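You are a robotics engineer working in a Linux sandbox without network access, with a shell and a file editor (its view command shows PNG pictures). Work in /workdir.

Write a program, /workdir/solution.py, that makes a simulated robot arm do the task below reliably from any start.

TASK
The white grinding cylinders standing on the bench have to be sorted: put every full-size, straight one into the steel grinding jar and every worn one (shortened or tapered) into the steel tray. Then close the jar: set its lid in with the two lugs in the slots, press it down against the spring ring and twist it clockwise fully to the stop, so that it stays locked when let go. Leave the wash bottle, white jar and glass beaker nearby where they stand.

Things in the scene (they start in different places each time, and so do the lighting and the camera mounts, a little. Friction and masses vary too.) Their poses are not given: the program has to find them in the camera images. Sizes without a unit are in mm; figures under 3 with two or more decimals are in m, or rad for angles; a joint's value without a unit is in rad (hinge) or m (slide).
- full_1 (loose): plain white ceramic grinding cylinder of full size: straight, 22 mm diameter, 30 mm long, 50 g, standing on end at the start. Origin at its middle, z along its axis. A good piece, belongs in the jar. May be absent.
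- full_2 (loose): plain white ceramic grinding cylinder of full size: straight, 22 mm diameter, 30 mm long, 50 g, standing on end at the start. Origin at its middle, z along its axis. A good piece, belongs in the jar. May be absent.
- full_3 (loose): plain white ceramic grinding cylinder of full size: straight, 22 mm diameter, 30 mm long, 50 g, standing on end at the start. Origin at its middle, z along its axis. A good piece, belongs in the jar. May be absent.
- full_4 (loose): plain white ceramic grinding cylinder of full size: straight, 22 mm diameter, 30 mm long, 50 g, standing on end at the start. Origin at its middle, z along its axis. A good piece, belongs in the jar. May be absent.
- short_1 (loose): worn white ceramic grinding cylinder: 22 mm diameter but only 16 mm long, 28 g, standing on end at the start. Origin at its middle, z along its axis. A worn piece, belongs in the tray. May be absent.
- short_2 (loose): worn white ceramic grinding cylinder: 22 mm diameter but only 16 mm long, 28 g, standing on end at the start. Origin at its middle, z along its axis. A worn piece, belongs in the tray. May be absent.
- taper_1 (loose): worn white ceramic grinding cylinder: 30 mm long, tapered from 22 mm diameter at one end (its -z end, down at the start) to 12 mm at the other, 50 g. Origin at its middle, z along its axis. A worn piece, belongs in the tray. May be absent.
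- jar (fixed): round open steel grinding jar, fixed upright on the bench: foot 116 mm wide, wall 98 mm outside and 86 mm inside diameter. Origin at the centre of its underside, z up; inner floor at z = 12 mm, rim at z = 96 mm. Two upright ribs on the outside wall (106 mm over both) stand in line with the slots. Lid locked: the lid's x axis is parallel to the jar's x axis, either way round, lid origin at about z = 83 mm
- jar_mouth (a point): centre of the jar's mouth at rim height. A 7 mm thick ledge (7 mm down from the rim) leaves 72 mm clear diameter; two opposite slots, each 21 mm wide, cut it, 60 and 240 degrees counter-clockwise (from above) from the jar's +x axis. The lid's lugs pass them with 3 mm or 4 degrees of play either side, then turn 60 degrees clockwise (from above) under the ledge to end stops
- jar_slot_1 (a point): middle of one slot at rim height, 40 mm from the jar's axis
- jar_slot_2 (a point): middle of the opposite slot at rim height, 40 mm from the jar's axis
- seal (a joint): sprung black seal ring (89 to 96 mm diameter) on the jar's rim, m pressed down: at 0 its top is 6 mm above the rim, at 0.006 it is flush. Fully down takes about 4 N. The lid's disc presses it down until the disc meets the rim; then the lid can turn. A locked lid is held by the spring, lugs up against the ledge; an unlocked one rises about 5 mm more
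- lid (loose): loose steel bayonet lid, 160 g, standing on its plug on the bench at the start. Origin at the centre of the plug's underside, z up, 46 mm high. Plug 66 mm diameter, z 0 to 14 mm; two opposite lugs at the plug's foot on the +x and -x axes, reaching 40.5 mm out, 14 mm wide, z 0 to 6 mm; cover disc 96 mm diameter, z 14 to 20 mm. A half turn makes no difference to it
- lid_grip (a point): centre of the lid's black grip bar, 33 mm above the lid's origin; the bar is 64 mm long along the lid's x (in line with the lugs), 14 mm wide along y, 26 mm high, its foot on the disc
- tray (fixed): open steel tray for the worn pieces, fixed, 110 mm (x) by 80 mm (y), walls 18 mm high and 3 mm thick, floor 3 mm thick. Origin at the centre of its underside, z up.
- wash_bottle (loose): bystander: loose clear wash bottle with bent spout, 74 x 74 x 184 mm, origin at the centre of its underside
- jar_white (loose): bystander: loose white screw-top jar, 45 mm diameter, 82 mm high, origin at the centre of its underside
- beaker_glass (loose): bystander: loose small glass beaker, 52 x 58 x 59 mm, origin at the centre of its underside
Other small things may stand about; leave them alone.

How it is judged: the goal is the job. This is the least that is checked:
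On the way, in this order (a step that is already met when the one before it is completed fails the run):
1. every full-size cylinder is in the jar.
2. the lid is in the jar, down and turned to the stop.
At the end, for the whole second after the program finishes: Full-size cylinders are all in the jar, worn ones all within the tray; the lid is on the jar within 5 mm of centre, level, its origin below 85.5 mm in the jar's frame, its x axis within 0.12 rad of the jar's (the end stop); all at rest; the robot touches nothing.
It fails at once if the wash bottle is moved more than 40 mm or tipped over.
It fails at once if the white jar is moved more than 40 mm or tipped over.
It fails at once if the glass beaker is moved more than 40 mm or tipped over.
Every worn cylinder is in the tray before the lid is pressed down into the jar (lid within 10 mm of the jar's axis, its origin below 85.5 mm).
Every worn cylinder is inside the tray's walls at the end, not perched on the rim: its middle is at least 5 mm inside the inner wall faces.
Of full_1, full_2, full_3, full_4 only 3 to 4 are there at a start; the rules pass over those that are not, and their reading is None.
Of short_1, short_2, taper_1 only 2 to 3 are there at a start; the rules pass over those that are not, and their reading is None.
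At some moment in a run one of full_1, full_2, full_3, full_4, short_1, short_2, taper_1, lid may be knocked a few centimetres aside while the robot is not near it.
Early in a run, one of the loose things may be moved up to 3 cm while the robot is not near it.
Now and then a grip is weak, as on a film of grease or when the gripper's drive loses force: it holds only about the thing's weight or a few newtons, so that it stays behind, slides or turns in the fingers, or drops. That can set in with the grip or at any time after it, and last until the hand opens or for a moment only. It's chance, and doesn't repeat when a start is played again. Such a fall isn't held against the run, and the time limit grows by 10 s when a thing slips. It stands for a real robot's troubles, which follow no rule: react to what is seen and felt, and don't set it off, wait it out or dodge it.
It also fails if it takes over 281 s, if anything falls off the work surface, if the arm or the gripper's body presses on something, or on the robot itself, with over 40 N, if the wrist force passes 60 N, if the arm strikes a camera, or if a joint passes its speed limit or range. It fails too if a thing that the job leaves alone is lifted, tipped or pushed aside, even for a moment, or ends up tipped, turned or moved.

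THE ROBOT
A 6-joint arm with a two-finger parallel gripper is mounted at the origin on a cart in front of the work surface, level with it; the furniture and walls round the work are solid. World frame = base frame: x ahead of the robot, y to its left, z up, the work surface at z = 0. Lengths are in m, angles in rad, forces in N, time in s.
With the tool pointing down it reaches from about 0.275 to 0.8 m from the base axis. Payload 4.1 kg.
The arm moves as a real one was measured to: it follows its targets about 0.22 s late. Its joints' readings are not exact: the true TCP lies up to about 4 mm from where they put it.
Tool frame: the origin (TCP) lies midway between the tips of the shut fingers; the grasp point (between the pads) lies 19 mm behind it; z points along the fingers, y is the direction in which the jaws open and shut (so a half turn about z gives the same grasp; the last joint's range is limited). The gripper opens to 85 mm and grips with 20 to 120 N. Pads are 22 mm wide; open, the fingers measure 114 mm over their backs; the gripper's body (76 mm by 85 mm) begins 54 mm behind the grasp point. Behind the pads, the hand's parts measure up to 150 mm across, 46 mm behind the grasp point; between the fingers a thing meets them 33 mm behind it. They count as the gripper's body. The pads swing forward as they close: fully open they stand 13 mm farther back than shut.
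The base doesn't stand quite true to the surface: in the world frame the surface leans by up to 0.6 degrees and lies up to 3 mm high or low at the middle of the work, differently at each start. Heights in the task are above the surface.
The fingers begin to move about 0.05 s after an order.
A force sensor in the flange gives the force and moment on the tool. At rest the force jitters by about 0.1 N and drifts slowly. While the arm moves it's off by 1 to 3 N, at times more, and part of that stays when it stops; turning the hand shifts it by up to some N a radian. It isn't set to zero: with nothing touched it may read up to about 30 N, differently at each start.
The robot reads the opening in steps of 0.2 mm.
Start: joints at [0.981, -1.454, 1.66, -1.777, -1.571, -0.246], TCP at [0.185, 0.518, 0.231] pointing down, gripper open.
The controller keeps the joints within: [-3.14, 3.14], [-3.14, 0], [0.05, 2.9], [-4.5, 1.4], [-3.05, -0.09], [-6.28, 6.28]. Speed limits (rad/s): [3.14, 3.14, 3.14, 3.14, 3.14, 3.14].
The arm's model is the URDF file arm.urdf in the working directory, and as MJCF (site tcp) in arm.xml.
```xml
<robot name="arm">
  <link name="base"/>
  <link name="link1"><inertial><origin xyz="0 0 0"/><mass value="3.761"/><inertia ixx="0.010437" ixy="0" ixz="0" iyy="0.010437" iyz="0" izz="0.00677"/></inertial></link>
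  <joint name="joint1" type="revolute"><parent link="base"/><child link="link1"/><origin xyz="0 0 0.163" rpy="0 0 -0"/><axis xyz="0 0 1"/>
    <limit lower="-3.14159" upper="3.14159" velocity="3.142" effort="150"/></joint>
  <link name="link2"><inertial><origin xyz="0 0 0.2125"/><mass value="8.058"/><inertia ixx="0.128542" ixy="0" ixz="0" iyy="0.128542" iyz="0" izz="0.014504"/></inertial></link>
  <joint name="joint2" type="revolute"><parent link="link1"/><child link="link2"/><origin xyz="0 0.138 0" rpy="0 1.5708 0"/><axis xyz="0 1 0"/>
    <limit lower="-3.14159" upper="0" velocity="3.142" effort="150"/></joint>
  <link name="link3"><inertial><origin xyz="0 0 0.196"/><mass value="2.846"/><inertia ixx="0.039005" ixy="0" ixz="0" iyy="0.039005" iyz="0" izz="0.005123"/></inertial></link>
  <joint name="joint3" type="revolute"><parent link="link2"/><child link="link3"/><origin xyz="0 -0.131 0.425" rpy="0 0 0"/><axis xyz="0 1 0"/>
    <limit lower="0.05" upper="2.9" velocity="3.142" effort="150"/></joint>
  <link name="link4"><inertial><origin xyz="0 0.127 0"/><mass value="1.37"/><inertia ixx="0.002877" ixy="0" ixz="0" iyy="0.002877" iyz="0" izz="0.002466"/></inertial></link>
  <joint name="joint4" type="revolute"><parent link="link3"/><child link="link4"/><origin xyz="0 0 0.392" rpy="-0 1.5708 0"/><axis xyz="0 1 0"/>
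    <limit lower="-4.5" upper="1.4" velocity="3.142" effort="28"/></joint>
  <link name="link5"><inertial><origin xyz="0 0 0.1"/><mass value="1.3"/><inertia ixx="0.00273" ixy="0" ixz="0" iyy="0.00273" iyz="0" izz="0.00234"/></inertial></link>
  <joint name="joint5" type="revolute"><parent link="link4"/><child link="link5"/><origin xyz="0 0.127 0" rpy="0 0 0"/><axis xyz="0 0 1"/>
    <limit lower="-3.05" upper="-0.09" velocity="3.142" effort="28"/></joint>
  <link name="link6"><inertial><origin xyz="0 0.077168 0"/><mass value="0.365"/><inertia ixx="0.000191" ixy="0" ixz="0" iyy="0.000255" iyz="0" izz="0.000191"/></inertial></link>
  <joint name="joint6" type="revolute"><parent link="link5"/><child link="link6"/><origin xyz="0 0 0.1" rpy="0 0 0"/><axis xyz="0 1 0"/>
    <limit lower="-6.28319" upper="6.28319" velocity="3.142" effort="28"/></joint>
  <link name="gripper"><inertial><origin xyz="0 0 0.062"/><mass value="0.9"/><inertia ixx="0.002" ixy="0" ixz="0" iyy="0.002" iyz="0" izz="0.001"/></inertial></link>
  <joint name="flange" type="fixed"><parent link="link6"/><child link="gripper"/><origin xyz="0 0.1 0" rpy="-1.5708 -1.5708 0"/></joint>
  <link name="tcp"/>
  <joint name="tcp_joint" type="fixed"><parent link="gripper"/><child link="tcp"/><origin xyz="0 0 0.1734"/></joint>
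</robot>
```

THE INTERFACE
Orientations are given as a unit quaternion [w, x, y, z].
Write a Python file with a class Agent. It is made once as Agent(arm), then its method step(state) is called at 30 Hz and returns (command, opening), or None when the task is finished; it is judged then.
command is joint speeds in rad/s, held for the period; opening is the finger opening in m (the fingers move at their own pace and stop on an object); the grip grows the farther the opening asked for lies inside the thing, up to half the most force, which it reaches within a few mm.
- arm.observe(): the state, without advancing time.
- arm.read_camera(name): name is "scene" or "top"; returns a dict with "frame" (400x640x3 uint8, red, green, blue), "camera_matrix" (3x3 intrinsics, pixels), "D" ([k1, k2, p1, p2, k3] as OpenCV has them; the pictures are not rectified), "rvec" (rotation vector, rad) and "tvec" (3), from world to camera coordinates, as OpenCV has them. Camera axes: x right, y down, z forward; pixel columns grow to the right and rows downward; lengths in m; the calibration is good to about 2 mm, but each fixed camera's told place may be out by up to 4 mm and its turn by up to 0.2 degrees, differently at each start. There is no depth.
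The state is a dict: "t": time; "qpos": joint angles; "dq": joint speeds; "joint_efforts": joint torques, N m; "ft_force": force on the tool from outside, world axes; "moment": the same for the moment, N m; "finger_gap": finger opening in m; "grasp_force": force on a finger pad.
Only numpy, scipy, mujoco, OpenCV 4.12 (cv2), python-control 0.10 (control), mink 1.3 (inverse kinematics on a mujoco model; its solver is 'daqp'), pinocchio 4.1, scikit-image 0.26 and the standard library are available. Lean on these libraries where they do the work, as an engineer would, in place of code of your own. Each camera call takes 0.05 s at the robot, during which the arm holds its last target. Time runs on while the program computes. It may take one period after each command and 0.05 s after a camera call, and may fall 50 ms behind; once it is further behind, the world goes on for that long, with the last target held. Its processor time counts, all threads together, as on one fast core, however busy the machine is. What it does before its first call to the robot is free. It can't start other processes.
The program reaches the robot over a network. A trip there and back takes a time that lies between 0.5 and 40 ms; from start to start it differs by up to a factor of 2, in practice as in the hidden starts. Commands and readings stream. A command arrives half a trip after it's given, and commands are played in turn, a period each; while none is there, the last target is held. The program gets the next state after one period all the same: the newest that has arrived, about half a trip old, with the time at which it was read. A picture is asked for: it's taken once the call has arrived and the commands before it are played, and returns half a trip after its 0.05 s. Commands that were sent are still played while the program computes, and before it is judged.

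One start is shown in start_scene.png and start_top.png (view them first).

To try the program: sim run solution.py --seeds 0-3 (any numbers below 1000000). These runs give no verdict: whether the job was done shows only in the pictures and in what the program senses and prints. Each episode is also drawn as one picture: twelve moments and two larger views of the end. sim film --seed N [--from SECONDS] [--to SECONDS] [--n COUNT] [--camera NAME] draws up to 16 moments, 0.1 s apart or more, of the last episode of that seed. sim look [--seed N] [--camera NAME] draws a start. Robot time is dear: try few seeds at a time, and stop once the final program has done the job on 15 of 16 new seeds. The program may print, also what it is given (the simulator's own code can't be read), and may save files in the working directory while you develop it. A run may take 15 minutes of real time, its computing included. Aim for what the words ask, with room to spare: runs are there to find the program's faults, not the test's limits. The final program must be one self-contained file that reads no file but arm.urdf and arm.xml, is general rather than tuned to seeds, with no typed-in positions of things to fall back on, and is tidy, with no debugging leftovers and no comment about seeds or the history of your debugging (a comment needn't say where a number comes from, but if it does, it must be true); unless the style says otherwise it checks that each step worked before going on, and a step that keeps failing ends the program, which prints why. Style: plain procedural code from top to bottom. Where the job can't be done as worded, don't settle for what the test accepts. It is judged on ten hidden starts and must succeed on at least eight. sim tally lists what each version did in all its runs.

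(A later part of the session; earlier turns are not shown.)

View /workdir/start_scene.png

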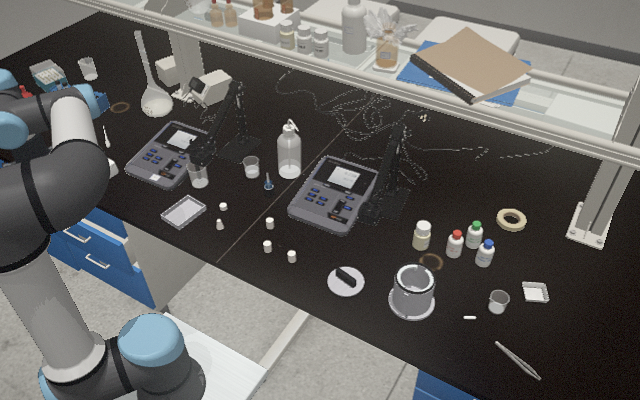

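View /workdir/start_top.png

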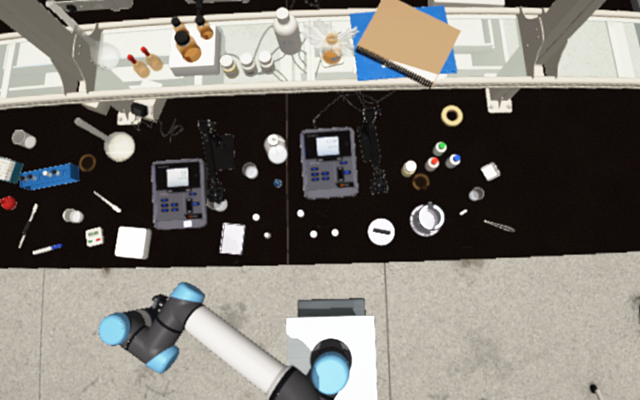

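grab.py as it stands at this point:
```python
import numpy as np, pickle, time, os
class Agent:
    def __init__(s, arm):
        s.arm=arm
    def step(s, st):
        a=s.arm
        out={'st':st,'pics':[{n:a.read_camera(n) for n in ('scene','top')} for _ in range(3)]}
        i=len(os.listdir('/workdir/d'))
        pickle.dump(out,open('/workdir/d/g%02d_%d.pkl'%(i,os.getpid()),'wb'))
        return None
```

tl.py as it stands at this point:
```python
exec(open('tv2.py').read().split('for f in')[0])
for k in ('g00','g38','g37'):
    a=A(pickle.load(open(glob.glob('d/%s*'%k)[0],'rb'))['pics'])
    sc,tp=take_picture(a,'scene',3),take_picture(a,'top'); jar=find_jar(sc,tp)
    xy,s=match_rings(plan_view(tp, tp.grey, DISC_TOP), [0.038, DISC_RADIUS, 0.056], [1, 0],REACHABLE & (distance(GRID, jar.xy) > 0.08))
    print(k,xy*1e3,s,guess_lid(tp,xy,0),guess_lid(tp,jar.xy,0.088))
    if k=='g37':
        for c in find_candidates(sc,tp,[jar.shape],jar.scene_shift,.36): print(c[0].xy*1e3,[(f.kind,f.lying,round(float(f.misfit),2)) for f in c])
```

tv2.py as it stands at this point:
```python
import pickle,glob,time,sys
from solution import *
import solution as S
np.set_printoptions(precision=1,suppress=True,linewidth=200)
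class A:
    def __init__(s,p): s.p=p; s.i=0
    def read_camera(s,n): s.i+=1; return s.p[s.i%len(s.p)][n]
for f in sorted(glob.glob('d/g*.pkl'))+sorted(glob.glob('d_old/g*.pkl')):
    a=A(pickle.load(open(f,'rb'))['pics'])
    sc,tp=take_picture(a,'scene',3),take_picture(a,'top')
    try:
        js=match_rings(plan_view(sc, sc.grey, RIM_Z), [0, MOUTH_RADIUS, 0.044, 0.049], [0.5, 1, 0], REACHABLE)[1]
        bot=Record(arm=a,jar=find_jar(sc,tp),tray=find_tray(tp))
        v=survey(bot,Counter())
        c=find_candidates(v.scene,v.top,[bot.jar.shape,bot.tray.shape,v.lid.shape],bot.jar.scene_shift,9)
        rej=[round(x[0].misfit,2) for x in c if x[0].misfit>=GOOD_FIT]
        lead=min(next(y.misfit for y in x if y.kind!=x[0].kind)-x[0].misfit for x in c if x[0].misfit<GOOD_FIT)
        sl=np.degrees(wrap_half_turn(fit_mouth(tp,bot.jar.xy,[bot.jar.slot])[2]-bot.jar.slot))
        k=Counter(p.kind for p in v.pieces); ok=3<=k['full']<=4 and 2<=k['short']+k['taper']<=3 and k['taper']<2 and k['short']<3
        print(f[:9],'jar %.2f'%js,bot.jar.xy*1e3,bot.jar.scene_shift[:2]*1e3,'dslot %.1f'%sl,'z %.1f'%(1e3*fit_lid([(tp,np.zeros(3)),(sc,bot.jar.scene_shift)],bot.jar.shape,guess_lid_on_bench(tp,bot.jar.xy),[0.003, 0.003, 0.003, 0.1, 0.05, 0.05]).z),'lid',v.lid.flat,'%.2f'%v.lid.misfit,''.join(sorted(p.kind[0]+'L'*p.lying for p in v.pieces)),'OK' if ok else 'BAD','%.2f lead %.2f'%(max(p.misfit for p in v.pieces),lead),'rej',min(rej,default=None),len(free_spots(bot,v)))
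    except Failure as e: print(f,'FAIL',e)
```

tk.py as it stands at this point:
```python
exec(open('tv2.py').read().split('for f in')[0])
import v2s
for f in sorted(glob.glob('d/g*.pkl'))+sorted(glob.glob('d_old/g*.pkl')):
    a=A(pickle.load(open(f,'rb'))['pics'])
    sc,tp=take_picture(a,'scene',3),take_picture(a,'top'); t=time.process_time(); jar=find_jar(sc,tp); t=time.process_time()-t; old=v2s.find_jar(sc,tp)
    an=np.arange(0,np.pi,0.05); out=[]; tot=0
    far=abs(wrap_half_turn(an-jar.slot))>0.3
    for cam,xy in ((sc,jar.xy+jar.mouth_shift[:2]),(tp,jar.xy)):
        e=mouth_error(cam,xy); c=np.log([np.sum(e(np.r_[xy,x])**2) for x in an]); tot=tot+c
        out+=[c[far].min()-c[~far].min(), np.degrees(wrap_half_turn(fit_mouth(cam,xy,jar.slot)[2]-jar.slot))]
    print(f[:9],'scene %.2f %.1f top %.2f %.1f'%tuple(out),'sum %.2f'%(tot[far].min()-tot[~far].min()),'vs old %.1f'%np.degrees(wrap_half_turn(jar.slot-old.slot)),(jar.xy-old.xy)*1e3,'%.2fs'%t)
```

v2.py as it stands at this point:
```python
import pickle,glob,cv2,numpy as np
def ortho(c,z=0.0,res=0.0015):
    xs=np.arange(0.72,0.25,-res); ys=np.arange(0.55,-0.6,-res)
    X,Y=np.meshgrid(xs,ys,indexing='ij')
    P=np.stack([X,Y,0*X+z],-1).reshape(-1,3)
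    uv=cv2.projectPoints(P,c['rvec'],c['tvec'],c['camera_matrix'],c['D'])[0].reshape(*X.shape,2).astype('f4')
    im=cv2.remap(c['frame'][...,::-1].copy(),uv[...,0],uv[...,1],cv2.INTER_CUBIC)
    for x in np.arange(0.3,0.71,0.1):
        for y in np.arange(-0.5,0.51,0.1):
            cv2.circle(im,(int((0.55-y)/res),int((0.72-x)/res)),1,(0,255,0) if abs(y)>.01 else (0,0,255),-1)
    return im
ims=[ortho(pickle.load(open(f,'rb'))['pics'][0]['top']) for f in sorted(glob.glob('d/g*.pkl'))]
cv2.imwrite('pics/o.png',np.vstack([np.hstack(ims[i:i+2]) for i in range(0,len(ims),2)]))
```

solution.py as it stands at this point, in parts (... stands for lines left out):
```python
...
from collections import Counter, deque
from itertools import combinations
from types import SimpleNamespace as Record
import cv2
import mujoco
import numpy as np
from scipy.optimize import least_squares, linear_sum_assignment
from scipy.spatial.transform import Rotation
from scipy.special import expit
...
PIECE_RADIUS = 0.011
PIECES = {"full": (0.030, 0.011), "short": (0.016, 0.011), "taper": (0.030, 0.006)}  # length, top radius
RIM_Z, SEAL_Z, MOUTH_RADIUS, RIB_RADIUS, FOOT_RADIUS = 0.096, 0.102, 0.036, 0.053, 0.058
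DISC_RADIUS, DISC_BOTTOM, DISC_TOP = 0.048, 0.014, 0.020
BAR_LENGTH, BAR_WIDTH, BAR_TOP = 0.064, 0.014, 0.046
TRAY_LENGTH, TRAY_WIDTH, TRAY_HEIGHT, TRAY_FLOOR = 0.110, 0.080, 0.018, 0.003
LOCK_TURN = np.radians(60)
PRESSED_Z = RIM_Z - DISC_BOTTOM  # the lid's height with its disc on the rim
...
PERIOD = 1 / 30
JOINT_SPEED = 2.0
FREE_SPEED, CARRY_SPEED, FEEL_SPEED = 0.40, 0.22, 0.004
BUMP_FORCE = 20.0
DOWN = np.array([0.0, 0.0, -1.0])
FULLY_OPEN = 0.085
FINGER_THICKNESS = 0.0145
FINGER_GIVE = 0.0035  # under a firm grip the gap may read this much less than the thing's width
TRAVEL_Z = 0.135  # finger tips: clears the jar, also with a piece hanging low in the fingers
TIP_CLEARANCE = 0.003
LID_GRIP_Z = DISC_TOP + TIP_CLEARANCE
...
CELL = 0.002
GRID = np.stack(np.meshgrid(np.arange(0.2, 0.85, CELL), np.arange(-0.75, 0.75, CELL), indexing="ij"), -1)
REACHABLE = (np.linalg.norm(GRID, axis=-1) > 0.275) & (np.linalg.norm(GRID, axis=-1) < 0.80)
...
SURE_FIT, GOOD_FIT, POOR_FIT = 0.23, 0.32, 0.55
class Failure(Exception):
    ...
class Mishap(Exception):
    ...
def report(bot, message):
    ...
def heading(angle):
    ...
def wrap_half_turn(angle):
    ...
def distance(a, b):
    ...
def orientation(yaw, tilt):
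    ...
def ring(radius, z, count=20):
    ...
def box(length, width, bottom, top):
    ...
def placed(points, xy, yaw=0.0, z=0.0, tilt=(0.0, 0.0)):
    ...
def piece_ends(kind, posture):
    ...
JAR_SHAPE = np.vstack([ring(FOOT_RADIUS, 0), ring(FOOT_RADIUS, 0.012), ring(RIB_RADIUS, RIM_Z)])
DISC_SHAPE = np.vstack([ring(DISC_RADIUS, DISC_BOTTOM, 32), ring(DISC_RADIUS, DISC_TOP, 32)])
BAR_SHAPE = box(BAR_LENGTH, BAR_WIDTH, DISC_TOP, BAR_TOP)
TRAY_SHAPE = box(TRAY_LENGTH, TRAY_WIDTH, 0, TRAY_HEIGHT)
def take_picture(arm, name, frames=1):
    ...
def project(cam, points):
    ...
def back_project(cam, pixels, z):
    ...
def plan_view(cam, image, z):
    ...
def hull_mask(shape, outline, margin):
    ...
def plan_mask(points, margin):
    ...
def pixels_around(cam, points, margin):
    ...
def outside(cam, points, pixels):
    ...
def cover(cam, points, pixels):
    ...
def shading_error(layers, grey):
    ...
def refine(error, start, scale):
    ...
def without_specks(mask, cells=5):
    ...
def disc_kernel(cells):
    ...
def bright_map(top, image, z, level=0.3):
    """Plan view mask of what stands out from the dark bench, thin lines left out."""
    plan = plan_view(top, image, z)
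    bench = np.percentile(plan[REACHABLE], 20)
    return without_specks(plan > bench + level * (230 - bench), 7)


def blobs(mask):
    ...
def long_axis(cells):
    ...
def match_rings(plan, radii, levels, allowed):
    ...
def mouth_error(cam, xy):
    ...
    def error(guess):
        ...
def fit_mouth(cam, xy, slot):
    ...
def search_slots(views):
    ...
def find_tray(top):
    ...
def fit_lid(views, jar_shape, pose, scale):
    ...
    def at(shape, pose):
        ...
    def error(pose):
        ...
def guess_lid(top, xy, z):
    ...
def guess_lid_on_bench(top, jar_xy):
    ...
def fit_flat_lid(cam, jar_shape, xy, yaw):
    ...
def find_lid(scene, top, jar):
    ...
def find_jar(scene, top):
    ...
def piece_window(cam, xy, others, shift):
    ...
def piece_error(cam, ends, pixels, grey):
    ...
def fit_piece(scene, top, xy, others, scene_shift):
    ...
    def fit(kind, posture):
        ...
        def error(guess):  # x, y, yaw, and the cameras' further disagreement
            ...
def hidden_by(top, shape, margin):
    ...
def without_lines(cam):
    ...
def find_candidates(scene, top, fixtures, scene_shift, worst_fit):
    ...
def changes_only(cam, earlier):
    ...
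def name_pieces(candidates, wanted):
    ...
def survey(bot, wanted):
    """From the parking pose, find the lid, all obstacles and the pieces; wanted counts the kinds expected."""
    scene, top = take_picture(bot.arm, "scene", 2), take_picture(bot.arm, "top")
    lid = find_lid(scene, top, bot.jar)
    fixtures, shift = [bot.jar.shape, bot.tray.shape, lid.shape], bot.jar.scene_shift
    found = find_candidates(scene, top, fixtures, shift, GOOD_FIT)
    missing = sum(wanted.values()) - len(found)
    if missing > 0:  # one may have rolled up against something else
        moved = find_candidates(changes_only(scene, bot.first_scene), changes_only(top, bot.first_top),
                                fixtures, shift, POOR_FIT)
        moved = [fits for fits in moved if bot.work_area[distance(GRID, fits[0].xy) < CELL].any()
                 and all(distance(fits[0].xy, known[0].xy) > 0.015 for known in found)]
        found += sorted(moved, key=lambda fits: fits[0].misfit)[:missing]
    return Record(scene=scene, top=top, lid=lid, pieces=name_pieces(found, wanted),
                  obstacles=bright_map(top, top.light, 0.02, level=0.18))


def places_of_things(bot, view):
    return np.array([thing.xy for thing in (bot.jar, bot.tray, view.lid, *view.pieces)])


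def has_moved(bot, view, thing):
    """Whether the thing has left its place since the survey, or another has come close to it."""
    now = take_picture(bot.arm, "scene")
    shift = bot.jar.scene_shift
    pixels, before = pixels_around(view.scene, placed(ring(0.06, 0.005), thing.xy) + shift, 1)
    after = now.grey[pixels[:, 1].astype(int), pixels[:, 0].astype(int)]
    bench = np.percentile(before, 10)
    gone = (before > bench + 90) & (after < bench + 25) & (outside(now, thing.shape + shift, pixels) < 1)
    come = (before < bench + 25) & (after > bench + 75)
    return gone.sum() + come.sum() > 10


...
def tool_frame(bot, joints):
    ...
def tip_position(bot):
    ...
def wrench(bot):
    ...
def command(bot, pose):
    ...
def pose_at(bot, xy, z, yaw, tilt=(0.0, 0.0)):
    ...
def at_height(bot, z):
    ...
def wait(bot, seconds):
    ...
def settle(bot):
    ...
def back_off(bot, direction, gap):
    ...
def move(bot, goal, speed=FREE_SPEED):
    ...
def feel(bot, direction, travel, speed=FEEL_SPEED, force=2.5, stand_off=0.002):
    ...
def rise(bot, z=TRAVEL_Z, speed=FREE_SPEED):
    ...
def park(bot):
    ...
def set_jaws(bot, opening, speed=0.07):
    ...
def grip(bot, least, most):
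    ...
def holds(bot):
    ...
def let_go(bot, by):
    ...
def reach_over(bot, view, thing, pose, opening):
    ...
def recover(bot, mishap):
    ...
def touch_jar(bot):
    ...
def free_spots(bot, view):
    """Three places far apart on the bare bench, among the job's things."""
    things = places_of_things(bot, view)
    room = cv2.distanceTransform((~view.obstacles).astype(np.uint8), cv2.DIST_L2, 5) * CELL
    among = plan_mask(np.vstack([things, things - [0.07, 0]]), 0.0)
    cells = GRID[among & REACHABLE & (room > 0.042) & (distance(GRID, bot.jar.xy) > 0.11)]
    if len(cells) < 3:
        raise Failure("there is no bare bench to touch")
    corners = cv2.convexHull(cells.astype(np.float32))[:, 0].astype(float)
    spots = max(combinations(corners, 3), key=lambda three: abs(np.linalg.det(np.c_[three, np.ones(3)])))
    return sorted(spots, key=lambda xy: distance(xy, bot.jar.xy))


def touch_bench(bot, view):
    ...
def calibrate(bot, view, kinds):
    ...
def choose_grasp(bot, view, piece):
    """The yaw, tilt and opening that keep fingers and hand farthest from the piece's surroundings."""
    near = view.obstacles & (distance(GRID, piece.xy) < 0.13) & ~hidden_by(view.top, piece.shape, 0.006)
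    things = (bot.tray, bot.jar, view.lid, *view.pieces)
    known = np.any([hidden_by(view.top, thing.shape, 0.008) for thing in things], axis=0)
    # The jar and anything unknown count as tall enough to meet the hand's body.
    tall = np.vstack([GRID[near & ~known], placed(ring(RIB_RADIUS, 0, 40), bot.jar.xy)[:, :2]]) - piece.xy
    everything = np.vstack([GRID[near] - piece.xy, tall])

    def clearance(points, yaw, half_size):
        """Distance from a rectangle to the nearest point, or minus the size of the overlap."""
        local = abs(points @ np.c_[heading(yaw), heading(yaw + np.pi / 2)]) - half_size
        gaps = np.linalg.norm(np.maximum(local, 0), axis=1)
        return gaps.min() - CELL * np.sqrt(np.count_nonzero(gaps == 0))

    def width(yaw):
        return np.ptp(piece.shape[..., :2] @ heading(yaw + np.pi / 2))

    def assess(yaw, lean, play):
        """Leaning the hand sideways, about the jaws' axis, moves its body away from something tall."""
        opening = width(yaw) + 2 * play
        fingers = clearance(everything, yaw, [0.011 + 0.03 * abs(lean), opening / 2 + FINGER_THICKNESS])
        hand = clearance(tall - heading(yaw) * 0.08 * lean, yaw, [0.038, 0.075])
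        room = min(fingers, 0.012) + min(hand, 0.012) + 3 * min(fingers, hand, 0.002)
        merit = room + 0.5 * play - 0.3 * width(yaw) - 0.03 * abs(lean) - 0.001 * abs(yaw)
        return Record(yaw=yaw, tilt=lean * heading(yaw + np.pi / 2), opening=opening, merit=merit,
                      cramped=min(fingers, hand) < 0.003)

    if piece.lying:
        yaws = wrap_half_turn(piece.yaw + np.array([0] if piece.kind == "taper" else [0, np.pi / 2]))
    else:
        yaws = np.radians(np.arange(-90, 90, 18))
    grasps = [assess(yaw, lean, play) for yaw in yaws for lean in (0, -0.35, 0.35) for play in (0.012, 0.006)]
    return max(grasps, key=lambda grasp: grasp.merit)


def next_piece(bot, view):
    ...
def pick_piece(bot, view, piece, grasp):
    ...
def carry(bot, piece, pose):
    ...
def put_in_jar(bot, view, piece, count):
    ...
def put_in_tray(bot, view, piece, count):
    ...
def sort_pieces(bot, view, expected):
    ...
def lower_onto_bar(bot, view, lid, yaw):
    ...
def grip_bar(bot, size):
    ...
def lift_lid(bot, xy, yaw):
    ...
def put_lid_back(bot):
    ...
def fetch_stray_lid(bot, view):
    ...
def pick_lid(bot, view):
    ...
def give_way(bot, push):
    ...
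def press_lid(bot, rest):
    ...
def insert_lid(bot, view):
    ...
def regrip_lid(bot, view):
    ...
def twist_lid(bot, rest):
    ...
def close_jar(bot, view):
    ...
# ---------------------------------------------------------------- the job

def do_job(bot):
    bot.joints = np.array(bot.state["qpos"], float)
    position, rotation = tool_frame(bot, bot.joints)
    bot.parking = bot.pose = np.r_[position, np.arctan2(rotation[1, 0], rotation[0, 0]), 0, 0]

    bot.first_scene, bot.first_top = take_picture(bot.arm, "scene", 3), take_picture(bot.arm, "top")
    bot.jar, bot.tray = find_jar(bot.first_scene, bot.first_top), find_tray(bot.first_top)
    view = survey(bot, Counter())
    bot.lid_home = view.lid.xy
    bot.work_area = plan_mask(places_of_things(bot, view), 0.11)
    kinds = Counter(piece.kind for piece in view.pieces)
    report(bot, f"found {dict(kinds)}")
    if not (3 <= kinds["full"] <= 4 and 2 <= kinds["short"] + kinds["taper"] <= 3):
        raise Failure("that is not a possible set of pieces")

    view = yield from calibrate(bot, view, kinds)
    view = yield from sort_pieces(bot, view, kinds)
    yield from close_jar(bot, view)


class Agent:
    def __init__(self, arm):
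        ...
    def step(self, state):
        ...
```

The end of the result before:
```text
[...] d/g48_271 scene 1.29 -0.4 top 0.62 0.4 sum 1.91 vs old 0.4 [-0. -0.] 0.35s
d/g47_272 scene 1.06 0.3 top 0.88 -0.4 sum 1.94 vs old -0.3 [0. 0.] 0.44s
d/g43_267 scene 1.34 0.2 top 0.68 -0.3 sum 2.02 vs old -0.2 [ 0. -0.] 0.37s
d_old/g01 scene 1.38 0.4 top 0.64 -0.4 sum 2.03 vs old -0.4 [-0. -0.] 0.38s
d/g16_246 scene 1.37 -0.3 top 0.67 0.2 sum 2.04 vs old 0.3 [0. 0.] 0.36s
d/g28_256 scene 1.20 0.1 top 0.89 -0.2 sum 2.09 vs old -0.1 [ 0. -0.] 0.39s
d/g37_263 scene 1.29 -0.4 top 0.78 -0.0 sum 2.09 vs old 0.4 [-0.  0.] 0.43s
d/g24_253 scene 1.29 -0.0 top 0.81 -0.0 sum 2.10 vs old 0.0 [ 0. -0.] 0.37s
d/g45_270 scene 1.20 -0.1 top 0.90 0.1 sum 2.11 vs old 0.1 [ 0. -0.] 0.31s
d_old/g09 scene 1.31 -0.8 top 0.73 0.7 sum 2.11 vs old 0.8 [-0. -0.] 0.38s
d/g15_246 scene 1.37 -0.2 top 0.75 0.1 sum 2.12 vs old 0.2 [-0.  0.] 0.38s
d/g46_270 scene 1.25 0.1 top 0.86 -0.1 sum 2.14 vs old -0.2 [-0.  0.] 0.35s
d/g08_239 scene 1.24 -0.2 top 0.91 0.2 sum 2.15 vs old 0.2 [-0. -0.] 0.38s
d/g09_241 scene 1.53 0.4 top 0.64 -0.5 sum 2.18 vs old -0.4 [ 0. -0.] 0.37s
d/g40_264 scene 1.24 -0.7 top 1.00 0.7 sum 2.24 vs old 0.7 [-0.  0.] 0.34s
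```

```bash
cd /workdir; mkdir -p d_old2; mv d/* d_old2/; sim run grab.py --seeds 400-447 | grep -c ran; sed -i "s/fit_mouth(tp,bot.jar.xy,\[bot.jar.slot\])/fit_mouth(tp,bot.jar.xy,bot.jar.slot)/; s/+sorted(glob.glob('d_old\/g\*.pkl'))//" tv2.py tk.py; sed -i "s/'dslot %.1f'%sl/'dslot %.1f'%sl,'tray',bot.tray.xy*1e3,round(bot.tray.yaw,2),(bot.jar.mouth_shift-bot.jar.scene_shift)[:2]*1e3/; s/bot.jar.xy\*1e3,bot.jar.scene_shift\[:2\]\*1e3,//" tv2.py; export OMP_NUM_THREADS=1; python3 tv2.py > a.txt & python3 tk.py | sort -k9 -n | head -6; wait; cat a.txt
```

```text
48
d/g36_346 scene 0.74 0.0 top 0.33 0.1 sum 1.06 vs old -0.0 [0. 0.] 0.38s
d/g05_320 scene 0.54 -0.0 top 0.64 0.1 sum 1.18 vs old 0.0 [-0.  0.] 0.26s
d/g29_339 scene 0.57 -0.2 top 0.62 0.1 sum 1.19 vs old -41.4 [-0.  -0.1] 0.40s
d/g47_354 scene 0.55 -0.3 top 0.72 0.3 sum 1.26 vs old 0.3 [-0. -0.] 0.36s
d/g19_332 scene 0.75 0.1 top 0.53 -0.3 sum 1.28 vs old -0.1 [-0. -0.] 0.35s
d/g10_324 scene 0.87 0.1 top 0.44 -0.1 sum 1.31 vs old -0.1 [0. 0.] 0.30s
d/g00_317 jar 0.72 dslot 0.3 tray [438.5 353.1] -0.29 [-0.9 -0.3] z 0.1 lid True 0.34 ffffst OK 0.17 lead 0.11 rej None 3
d/g01_316 jar 0.78 dslot -0.1 tray [422.3 361.8] -0.03 [-0.1 -0.6] z -0.0 lid True 0.22 ffffst OK 0.17 lead 0.16 rej None 3
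d/g02_317 jar 0.78 dslot -0.1 tray [432.4 372.2] -0.17 [1.5 0. ] z -0.1 lid True 0.18 fffss OK 0.17 lead 0.15 rej None 3
d/g03_317 jar 0.77 dslot 0.1 tray [418.8 371.5] -0.18 [ 0.3 -0.2] z -0.1 lid True 0.15 fffsst OK 0.19 lead 0.16 rej None 3
d/g04_320 jar 0.78 dslot -0.4 tray [433.4 364.3] 0.27 [-0.8 -2. ] z -0.1 lid True 0.22 fffst OK 0.18 lead 0.13 rej None 3
d/g05_320 jar 0.80 dslot 0.1 tray [408.7 352.7] 0.2 [-2.1 -1.6] z 0.1 lid True 0.25 fffsst OK 0.18 lead 0.14 rej None 3
d/g06_320 jar 0.76 dslot -0.0 tray [413.7 350.9] 0.21 [-1.3 -1. ] z -0.0 lid True 0.19 ffffsst OK 0.18 lead 0.15 rej 0.47 3
d/g07_320 jar 0.79 dslot -0.1 tray [428.6 362.4] 0.11 [0.7 0.4] z -0.1 lid True 0.17 fffst OK 0.18 lead 0.15 rej None 3
d/g08_323 jar 0.79 dslot 0.1 tray [420.6 369. ] -0.02 [ 0.1 -1. ] z -0.1 lid True 0.20 fffsst OK 0.17 lead 0.15 rej None 3
d/g09_324 jar 0.77 dslot -0.5 tray [450.6 364.5] 0.2 [-1.2 -0.2] z 0.0 lid True 0.18 ffffss OK 0.16 lead 0.16 rej None 3
d/g10_324 jar 0.77 dslot -0.1 tray [440.5 357.7] -0.29 [-0.6 -0. ] z 0.0 lid True 0.22 fffst OK 0.19 lead 0.14 rej None 3
d/g11_325 jar 0.75 dslot -0.6 tray [421.5 369.8] -0.14 [-0.6  0.2] z -0.1 lid True 0.17 fffsst OK 0.19 lead 0.12 rej None 3
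d/g12_325 jar 0.74 dslot -0.1 tray [424.5 364.3] -0.27 [-1.4 -0.2] z -0.0 lid True 0.23 ffffst OK 0.17 lead 0.14 rej None 3
d/g13_326 jar 0.78 dslot -0.5 tray [423.9 380.2] -0.08 [-1.4 -0. ] z -0.1 lid True 0.23 ffffst OK 0.20 lead 0.14 rej None 3
d/g14_327 jar 0.75 dslot -0.6 tray [426.5 347.1] -0.24 [-1.2 -2.2] z 0.1 lid True 0.21 fffst OK 0.17 lead 0.14 rej 0.77 3
d/g15_328 jar 0.79 dslot -0.5 tray [438.6 349.6] 0.08 [-0.8 -0.9] z -0.2 lid True 0.17 ffffsst OK 0.19 lead 0.14 rej None 3
d/g16_329 jar 0.70 dslot -0.6 tray [427.8 355.7] -0.26 [-1.  -1.7] z -0.1 lid True 0.18 fffst OK 0.20 lead 0.11 rej None 3
d/g17_330 jar 0.79 dslot -0.2 tray [417.4 373.7] -0.05 [0.2 0.4] z -0.0 lid True 0.22 fffsst OK 0.18 lead 0.13 rej None 3
d/g18_329 jar 0.74 dslot 0.2 tray [429.1 360.5] 0.3 [-0.2 -0.6] z 0.1 lid True 0.23 ffffsst OK 0.18 lead 0.13 rej None 3
d/g19_332 jar 0.80 dslot -0.3 tray [413.5 354.8] -0.17 [-3.  -1.7] z -0.1 lid True 0.19 fffsst OK 0.18 lead 0.17 rej None 3
d/g20_333 jar 0.80 dslot 0.3 tray [433.7 372.1] -0.26 [-1.5 -2. ] z -0.0 lid True 0.24 ffffst OK 0.19 lead 0.14 rej None 3
d/g21_332 jar 0.74 dslot -0.3 tray [441. 364.] 0.0 [-1.9 -0.4] z -0.0 lid True 0.19 ffffst OK 0.17 lead 0.15 rej None 3
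d/g22_335 jar 0.79 dslot 0.3 tray [441.1 351.3] -0.09 [-1.3 -1.4] z -0.0 lid True 0.20 fffsttL BAD 0.30 lead 0.15 rej 0.58 3
d/g23_334 jar 0.75 dslot -0.3 tray [429.9 361.2] -0.11 [-0.3  0.7] z -0.0 lid True 0.21 ffffss OK 0.16 lead 0.15 rej None 3
d/g24_334 jar 0.72 dslot 0.8 tray [447.8 370.2] 0.19 [-1.5 -0. ] z -0.0 lid True 0.24 fffst OK 0.20 lead 0.12 rej None 3
d/g25_336 jar 0.75 dslot 0.7 tray [446.2 356. ] -0.27 [-0.4 -1.5] z -0.0 lid True 0.27 fffsst OK 0.16 lead 0.14 rej None 3
d/g26_337 jar 0.77 dslot 0.2 tray [425.7 349.3] -0.2 [-0.7 -1.7] z -0.1 lid True 0.21 fffst OK 0.15 lead 0.18 rej None 3
d/g27_338 jar 0.78 dslot 0.1 tray [442.8 345.9] -0.04 [-1.6 -1.7] z -0.1 lid True 0.21 ffffsst OK 0.19 lead 0.15 rej None 3
d/g28_338 jar 0.77 dslot -0.5 tray [413.7 368.8] -0.1 [-1.  -0.2] z 0.0 lid True 0.24 ffffst OK 0.21 lead 0.12 rej None 3
d/g29_339 jar 0.80 dslot 0.1 tray [436.  373.2] 0.17 [-0.6 -0.6] z -0.1 lid True 0.20 ffffst OK 0.16 lead 0.17 rej None 3
d/g30_341 jar 0.76 dslot -0.5 tray [447.1 366.4] 0.02 [-1.3 -0.6] z -0.2 lid True 0.21 fffsst OK 0.19 lead 0.13 rej None 3
d/g31_340 jar 0.75 dslot -0.3 tray [453.5 369.9] 0.27 [0.2 0.2] z -0.1 lid True 0.27 fffst OK 0.17 lead 0.12 rej None 3
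d/g32_343 jar 0.76 dslot 0.5 tray [450.4 350.5] -0.24 [-0.2  0.4] z 0.1 lid True 0.23 ffffst OK 0.18 lead 0.13 rej 0.51 3
d/g33_342 jar 0.72 dslot 0.2 tray [414.5 377.2] 0.14 [-1.5 -1.6] z -0.3 lid True 0.22 ffffsst OK 0.17 lead 0.16 rej 0.59 3
d/g34_343 jar 0.79 dslot -0.1 tray [419.2 346.2] -0.05 [-2.  -0.9] z -0.0 lid True 0.30 fffsst OK 0.16 lead 0.14 rej None 3
d/g35_344 jar 0.80 dslot 0.0 tray [430.  353.2] 0.16 [-0.  -0.7] z 0.1 lid True 0.29 ffffsst OK 0.17 lead 0.14 rej None 3
d/g36_346 jar 0.78 dslot 0.1 tray [453.2 355.2] 0.14 [ 0.3 -1. ] z -0.0 lid True 0.23 fffsst OK 0.21 lead 0.12 rej None 3
d/g37_348 jar 0.78 dslot -0.6 tray [429.  349.7] 0.26 [-0.9 -0.1] z 0.1 lid True 0.27 ffffsst OK 0.19 lead 0.11 rej None 3
d/g38_345 jar 0.80 dslot -0.4 tray [451.9 367. ] 0.26 [-0.5 -1.6] z 0.1 lid True 0.27 ffffst OK 0.16 lead 0.13 rej None 3
d/g39_346 jar 0.73 dslot -0.4 tray [430. 349.] 0.0 [-1.6 -1. ] z -0.2 lid True 0.22 fffsst OK 0.19 lead 0.10 rej None 3
d/g40_349 jar 0.75 dslot 0.7 tray [438.6 368.8] 0.15 [ 0.2 -0.2] z 0.2 lid True 0.29 fffsst OK 0.16 lead 0.14 rej None 3
d/g41_350 jar 0.75 dslot -0.3 tray [418.6 349.6] -0.25 [-1.9 -0.7] z 0.0 lid True 0.20 ffffsst OK 0.21 lead 0.13 rej 0.46 3
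d/g42_348 jar 0.79 dslot 0.9 tray [425.3 365.9] 0.19 [-1.7 -1.8] z -0.1 lid True 0.24 ffffsst OK 0.19 lead 0.15 rej None 3
d/g43_350 jar 0.78 dslot -0.1 tray [413.2 343.3] -0.12 [-0. -1.] z -0.1 lid True 0.16 ffffsst OK 0.21 lead 0.15 rej 0.75 3
d/g44_352 jar 0.77 dslot 0.1 tray [411.4 377. ] -0.24 [0.3 0.1] z 0.0 lid True 0.25 ffffss OK 0.17 lead 0.18 rej None 3
d/g45_352 jar 0.76 dslot 0.4 tray [442.1 371. ] -0.09 [-1.1 -1. ] z 0.1 lid True 0.24 ffffst OK 0.19 lead 0.14 rej 0.69 3
d/g46_353 jar 0.75 dslot 0.8 tray [439.8 364.8] 0.05 [ 1.3 -0.9] z 0.1 lid True 0.21 fffsst OK 0.21 lead 0.09 rej None 3
d/g47_354 jar 0.70 dslot 0.3 tray [450. 356.] 0.04 [-1.9 -0. ] z 0.0 lid True 0.38 ffffsst OK 0.19 lead 0.12 rej None 3
```

```bash
cd /workdir; cat > tl.py <<'E'
exec(open('tv2.py').read().split('for f in')[0])
for f in sorted(glob.glob('d*/g*.pkl')):
    P=pickle.load(open(f,'rb'))['pics']; a=A(P)
    sc,tp=take_picture(a,'scene',3),take_picture(a,'top'); jar=find_jar(sc,tp)
    for c in find_candidates(sc,tp,[jar.shape],jar.scene_shift,.55):
        if c[0].misfit>0.23 or c[0].lying: print(f,c[0].xy*1e3,c[0].kind,c[0].lying,round(c[0].misfit,2),'standing',round(min(x.misfit for x in c if not x.lying),2))
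E
OMP_NUM_THREADS=1 python3 tl.py
```

```text
d/g06_3200.pkl [ 446.2 -674. ] taper True 0.48 standing 0.6
d/g06_3200.pkl [ 458.5 -640.1] taper True 0.47 standing 0.74
d/g22_3351.pkl [ 456.9 -667.2] taper True 0.3 standing 0.57
d/g32_3433.pkl [ 448.6 -677.2] taper True 0.51 standing 0.62
d/g32_3433.pkl [ 461.6 -641.7] taper True 0.52 standing 0.75
d/g41_3506.pkl [ 796.9 -103. ] full True 0.47 standing 0.54
d/g41_3506.pkl [ 757.4 -102.9] full True 0.46 standing 0.62
d_old/g01_0.pkl [ 450.3 -677.6] taper True 0.49 standing 0.7
d_old/g10_1171.pkl [ 450.1 -669.3] taper True 0.4 standing 0.59
d_old/g10_1171.pkl [ 463.2 -635. ] taper True 0.45 standing 0.75
d_old2/g02_2351.pkl [ 449.4 -669.4] taper True 0.51 standing 0.65
d_old2/g02_2351.pkl [ 462.4 -634.5] taper True 0.44 standing 0.74
d_old2/g22_2517.pkl [566.4 391.1] full True 0.53 standing 0.55
d_old2/g23_2528.pkl [ 449.9 -672.9] taper True 0.51 standing 0.65
d_old2/g34_2613.pkl [ 448.1 -669.4] taper True 0.49 standing 0.62
d_old2/g34_2613.pkl [ 460.5 -635.8] taper True 0.44 standing 0.67
d_old2/g40_2640.pkl [ 447. -669.] taper True 0.49 standing 0.72
d_old2/g49_3106.pkl [ 453.5 -661.9] taper True 0.49 standing 0.73
d_old2/g49_3106.pkl [ 466.9 -626.8] taper True 0.53 standing 0.79
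```

```bash
cd /workdir; python3 - <<'E'
s=open('solution.py').read()
def rep(a,b):
    global s
    assert s.count(a)==1,a
    s=s.replace(a,b)
rep('''    found = find_candidates(scene, top, fixtures, shift, GOOD_FIT)
''','''    found = [fits for fits in find_candidates(scene, top, fixtures, shift, GOOD_FIT)
             if not bot.clutter[distance(GRID, fits[0].xy) < 0.005].any()]
''')
rep('''    bot.first_scene, bot.first_top = take_picture(bot.arm, "scene", 3), take_picture(bot.arm, "top")
    bot.jar, bot.tray = find_jar(bot.first_scene, bot.first_top), find_tray(bot.first_top)
    view = survey(bot, Counter())
    bot.lid_home = view.lid.xy
    bot.work_area = plan_mask(places_of_things(bot, view), 0.11)
''','''    view = first_survey(bot)
''')
rep('''def has_moved(''','''def first_survey(bot):
    """Find the fixed things too, and note whatever is not part of the job as clutter to leave alone."""
    bot.first_scene, bot.first_top = take_picture(bot.arm, "scene", 3), take_picture(bot.arm, "top")
    bot.jar, bot.tray = find_jar(bot.first_scene, bot.first_top), find_tray(bot.first_top)
    bot.clutter = np.zeros_like(REACHABLE)
    view = survey(bot, Counter())
    view.pieces = [piece for piece in view.pieces if not piece.lying]  # all stand on end at the start
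    bot.clutter = bright_map(view.top, view.top.grey, 0.02) & ~taken_by_job(bot, view)
    bot.work_area = plan_mask(np.array([thing.xy for thing in job_things(bot, view)]), 0.11)
    bot.lid_home = view.lid.xy
    return view


def has_moved(''')
rep('''def places_of_things(bot, view):
    return np.array([thing.xy for thing in (bot.jar, bot.tray, view.lid, *view.pieces)])
''','''def job_things(bot, view):
    return [bot.jar, bot.tray, view.lid, *view.pieces]


def taken_by_job(bot, view):
    return np.any([hidden_by(view.top, thing.shape, 0.008) for thing in job_things(bot, view)], axis=0)
''')
rep("    things = places_of_things(bot, view)\n","    things = np.array([thing.xy for thing in job_things(bot, view)])\n")
rep('''    things = (bot.tray, bot.jar, view.lid, *view.pieces)
    known = np.any([hidden_by(view.top, thing.shape, 0.008) for thing in things], axis=0)
    # The jar and anything unknown count as tall enough to meet the hand's body.
    tall = np.vstack([GRID[near & ~known], placed(ring(RIB_RADIUS, 0, 40), bot.jar.xy)[:, :2]]) - piece.xy
''','''    # The jar and anything unknown count as tall enough to meet the hand's body.
    jar_wall = placed(ring(RIB_RADIUS, 0, 40), bot.jar.xy)[:, :2]
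    tall = np.vstack([GRID[near & ~taken_by_job(bot, view)], jar_wall]) - piece.xy
''')
open('solution.py','w').write(s)
E
cat > tm.py <<'E'
exec(open('tv2.py').read().split('for f in')[0])
n=0
for f in sorted(glob.glob('d*/g*.pkl')):
    bot=Record(arm=A(pickle.load(open(f,'rb'))['pics']))
    v=first_survey(bot); k=Counter(p.kind for p in v.pieces)
    w=survey(bot,k+Counter(['taper'])); k2=Counter(p.kind for p in w.pieces)
    ok=3<=k['full']<=4 and 2<=k['short']+k['taper']<=3 and k['taper']<2 and k['short']<3 and k2==k and v.lid.flat and not any(choose_grasp(bot,v,p).cramped for p in v.pieces)
    n+=ok
    if not ok: print(f,k,k2)
print(n,len(glob.glob('d*/g*.pkl')))
E
OMP_NUM_THREADS=1 python3 tm.py; awk 'length>120' solution.py; md5sum solution.py
```

```text
d/g41_3506.pkl Counter({'full': 4, 'short': 2, 'taper': 1}) Counter({'full': 4, 'short': 2, 'taper': 1})
111 112
90215c735fa7b4b749ead74af8a286c9  solution.py
```

```bash
cd /workdir; python3 - <<'E'
exec(open('tv2.py').read().split('for f in')[0])
bot=Record(arm=A(pickle.load(open('d/g41_3506.pkl','rb'))['pics']))
v=first_survey(bot); print(v.lid.flat)
for p in v.pieces: print(p.kind,p.xy*1e3,choose_grasp(bot,v,p))
im=np.zeros(GRID.shape[:2]+(3,),np.uint8); im[v.obstacles]=(0,0,255); im[v.obstacles&taken_by_job(bot,v)]=255
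cv2.imwrite('pics/o.png',cv2.resize(im[::-1,::-1],None,fx=2,fy=2))
E
```

View /workdir/pics/o.png

```text
True
taper [450.5  56.4] namespace(yaw=np.float64(-0.6283185307179586), tilt=array([0., 0.]), opening=np.float64(0.045999999999999965), merit=np.float64(0.02877168146928205), cramped=np.False_)
short [456.2 -34.6] namespace(yaw=np.float64(0.0), tilt=array([0., 0.]), opening=np.float64(0.046), merit=np.float64(0.0294), cramped=np.False_)
short [461.8 236.8] namespace(yaw=np.float64(0.3141592653589793), tilt=array([-0.1,  0.3]), opening=np.float64(0.03399999999999999), merit=np.float64(-0.04877943194563138), cramped=np.True_)
full [463.6 142.8] namespace(yaw=np.float64(-0.6283185307179586), tilt=array([0.2, 0.3]), opening=np.float64(0.045999999999999965), merit=np.float64(-0.05875965850788126), cramped=np.True_)
full [524.  264.4] namespace(yaw=np.float64(0.0), tilt=array([0., 0.]), opening=np.float64(0.04600000000000002), merit=np.float64(0.029399999999999992), cramped=np.False_)
full [540.1 112.1] namespace(yaw=np.float64(-0.3141592653589793), tilt=array([0., 0.]), opening=np.float64(0.04600000000000002), merit=np.float64(0.029085840734641013), cramped=np.False_)
full [539.8 189.9] namespace(yaw=np.float64(0.0), tilt=array([0., 0.]), opening=np.float64(0.04600000000000002), merit=np.float64(0.029399999999999992), cramped=np.False_)
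```

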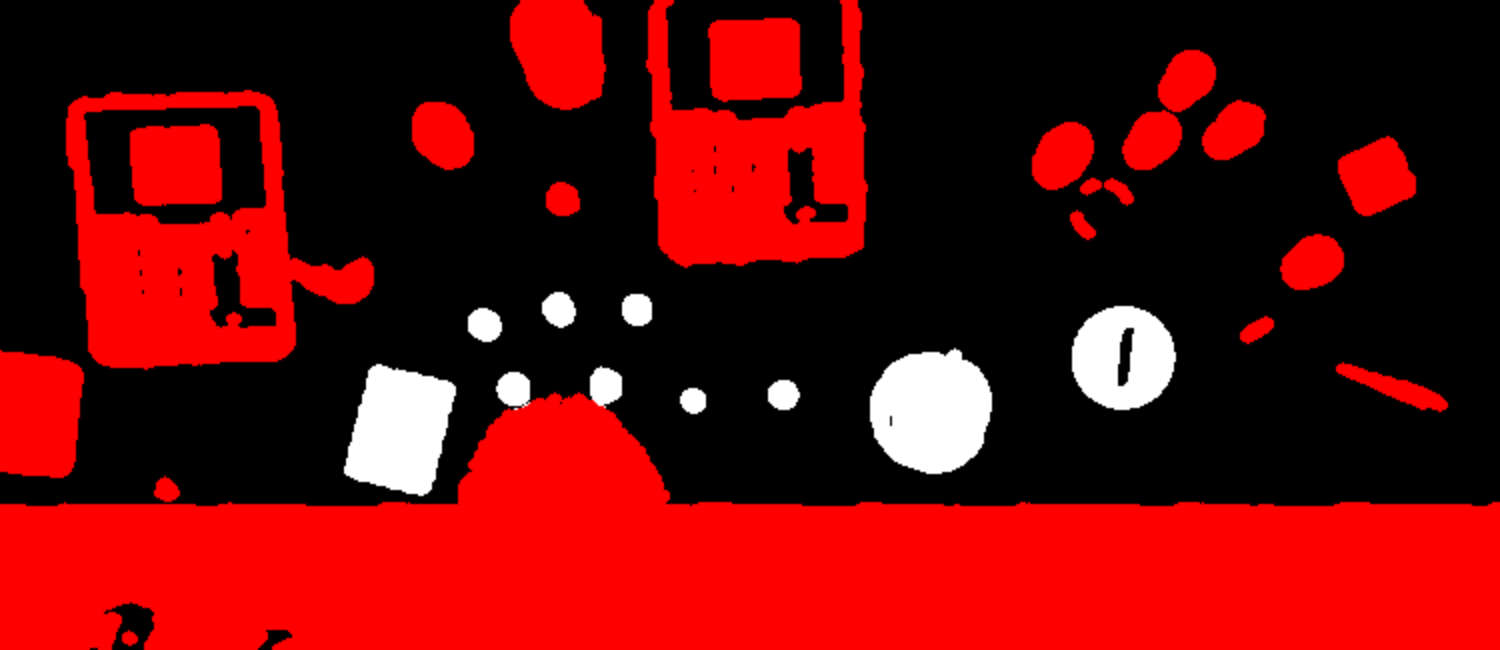

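```bash
cd /workdir; python3 - <<'E'
s=open('solution.py').read()
a='''    bench = np.percentile(plan[REACHABLE], 20)
    return without_specks('''
assert s.count(a)==1
s=s.replace(a,'''    bench = np.percentile(plan[REACHABLE], 20)
    # A broad, faint sheen is glare on the bench; a broad, bright area is the floor beyond its edge.
    broad = cv2.morphologyEx(plan, cv2.MORPH_OPEN, np.ones((21, 21), np.uint8))
    bench = np.where(broad < bench + 65, np.maximum(broad, bench), bench)
    return without_specks(''')
open('solution.py','w').write(s)
E
cat >> tm.py <<'E'
E
sed -i 's/^    n+=ok/    n+=ok; sp=np.array(free_spots(bot,v)); xs.append(sp[:,0].min()); ob.append(v.obstacles[50:62,150:600].mean()); ims.append(v.obstacles[30:260,50:680][::-1,::-1])/; s/^n=0/n=0; xs=[]; ob=[]; ims=[]/' tm.py; cat >> tm.py <<'E'
print(min(xs),min(ob)); 
sel=[41]+list(np.argsort(ob)[:2])+list(np.argsort([i[:170].sum() for i in ims])[[0,1,2,-1,-2]])
cv2.imwrite('pics/o.png',np.vstack([np.hstack([ims[i] for i in sel[k:k+2]]) for k in range(0,8,2)]).astype(np.uint8)*255)
E
OMP_NUM_THREADS=1 python3 tm.py
```

View /workdir/pics/o.png

```text
112 112
0.37400001287460327 1.0
```

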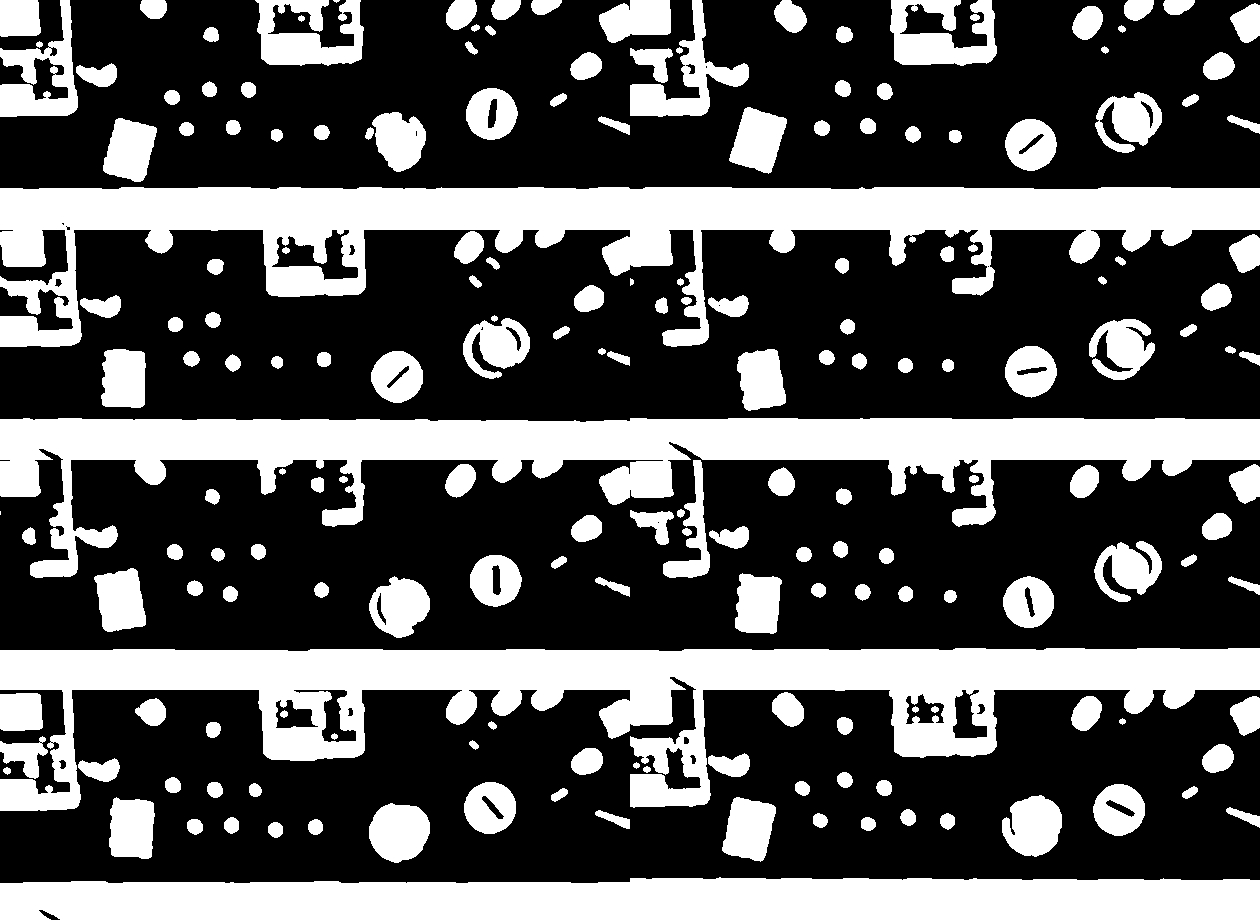

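```bash
cd /workdir; sed -i 's/np.ones((21, 21), np.uint8)/np.ones((55, 55), np.uint8)/' solution.py; OMP_NUM_THREADS=1 python3 tm.py
```

View /workdir/pics/o.png

```text
112 112
0.37400001287460327 1.0
```

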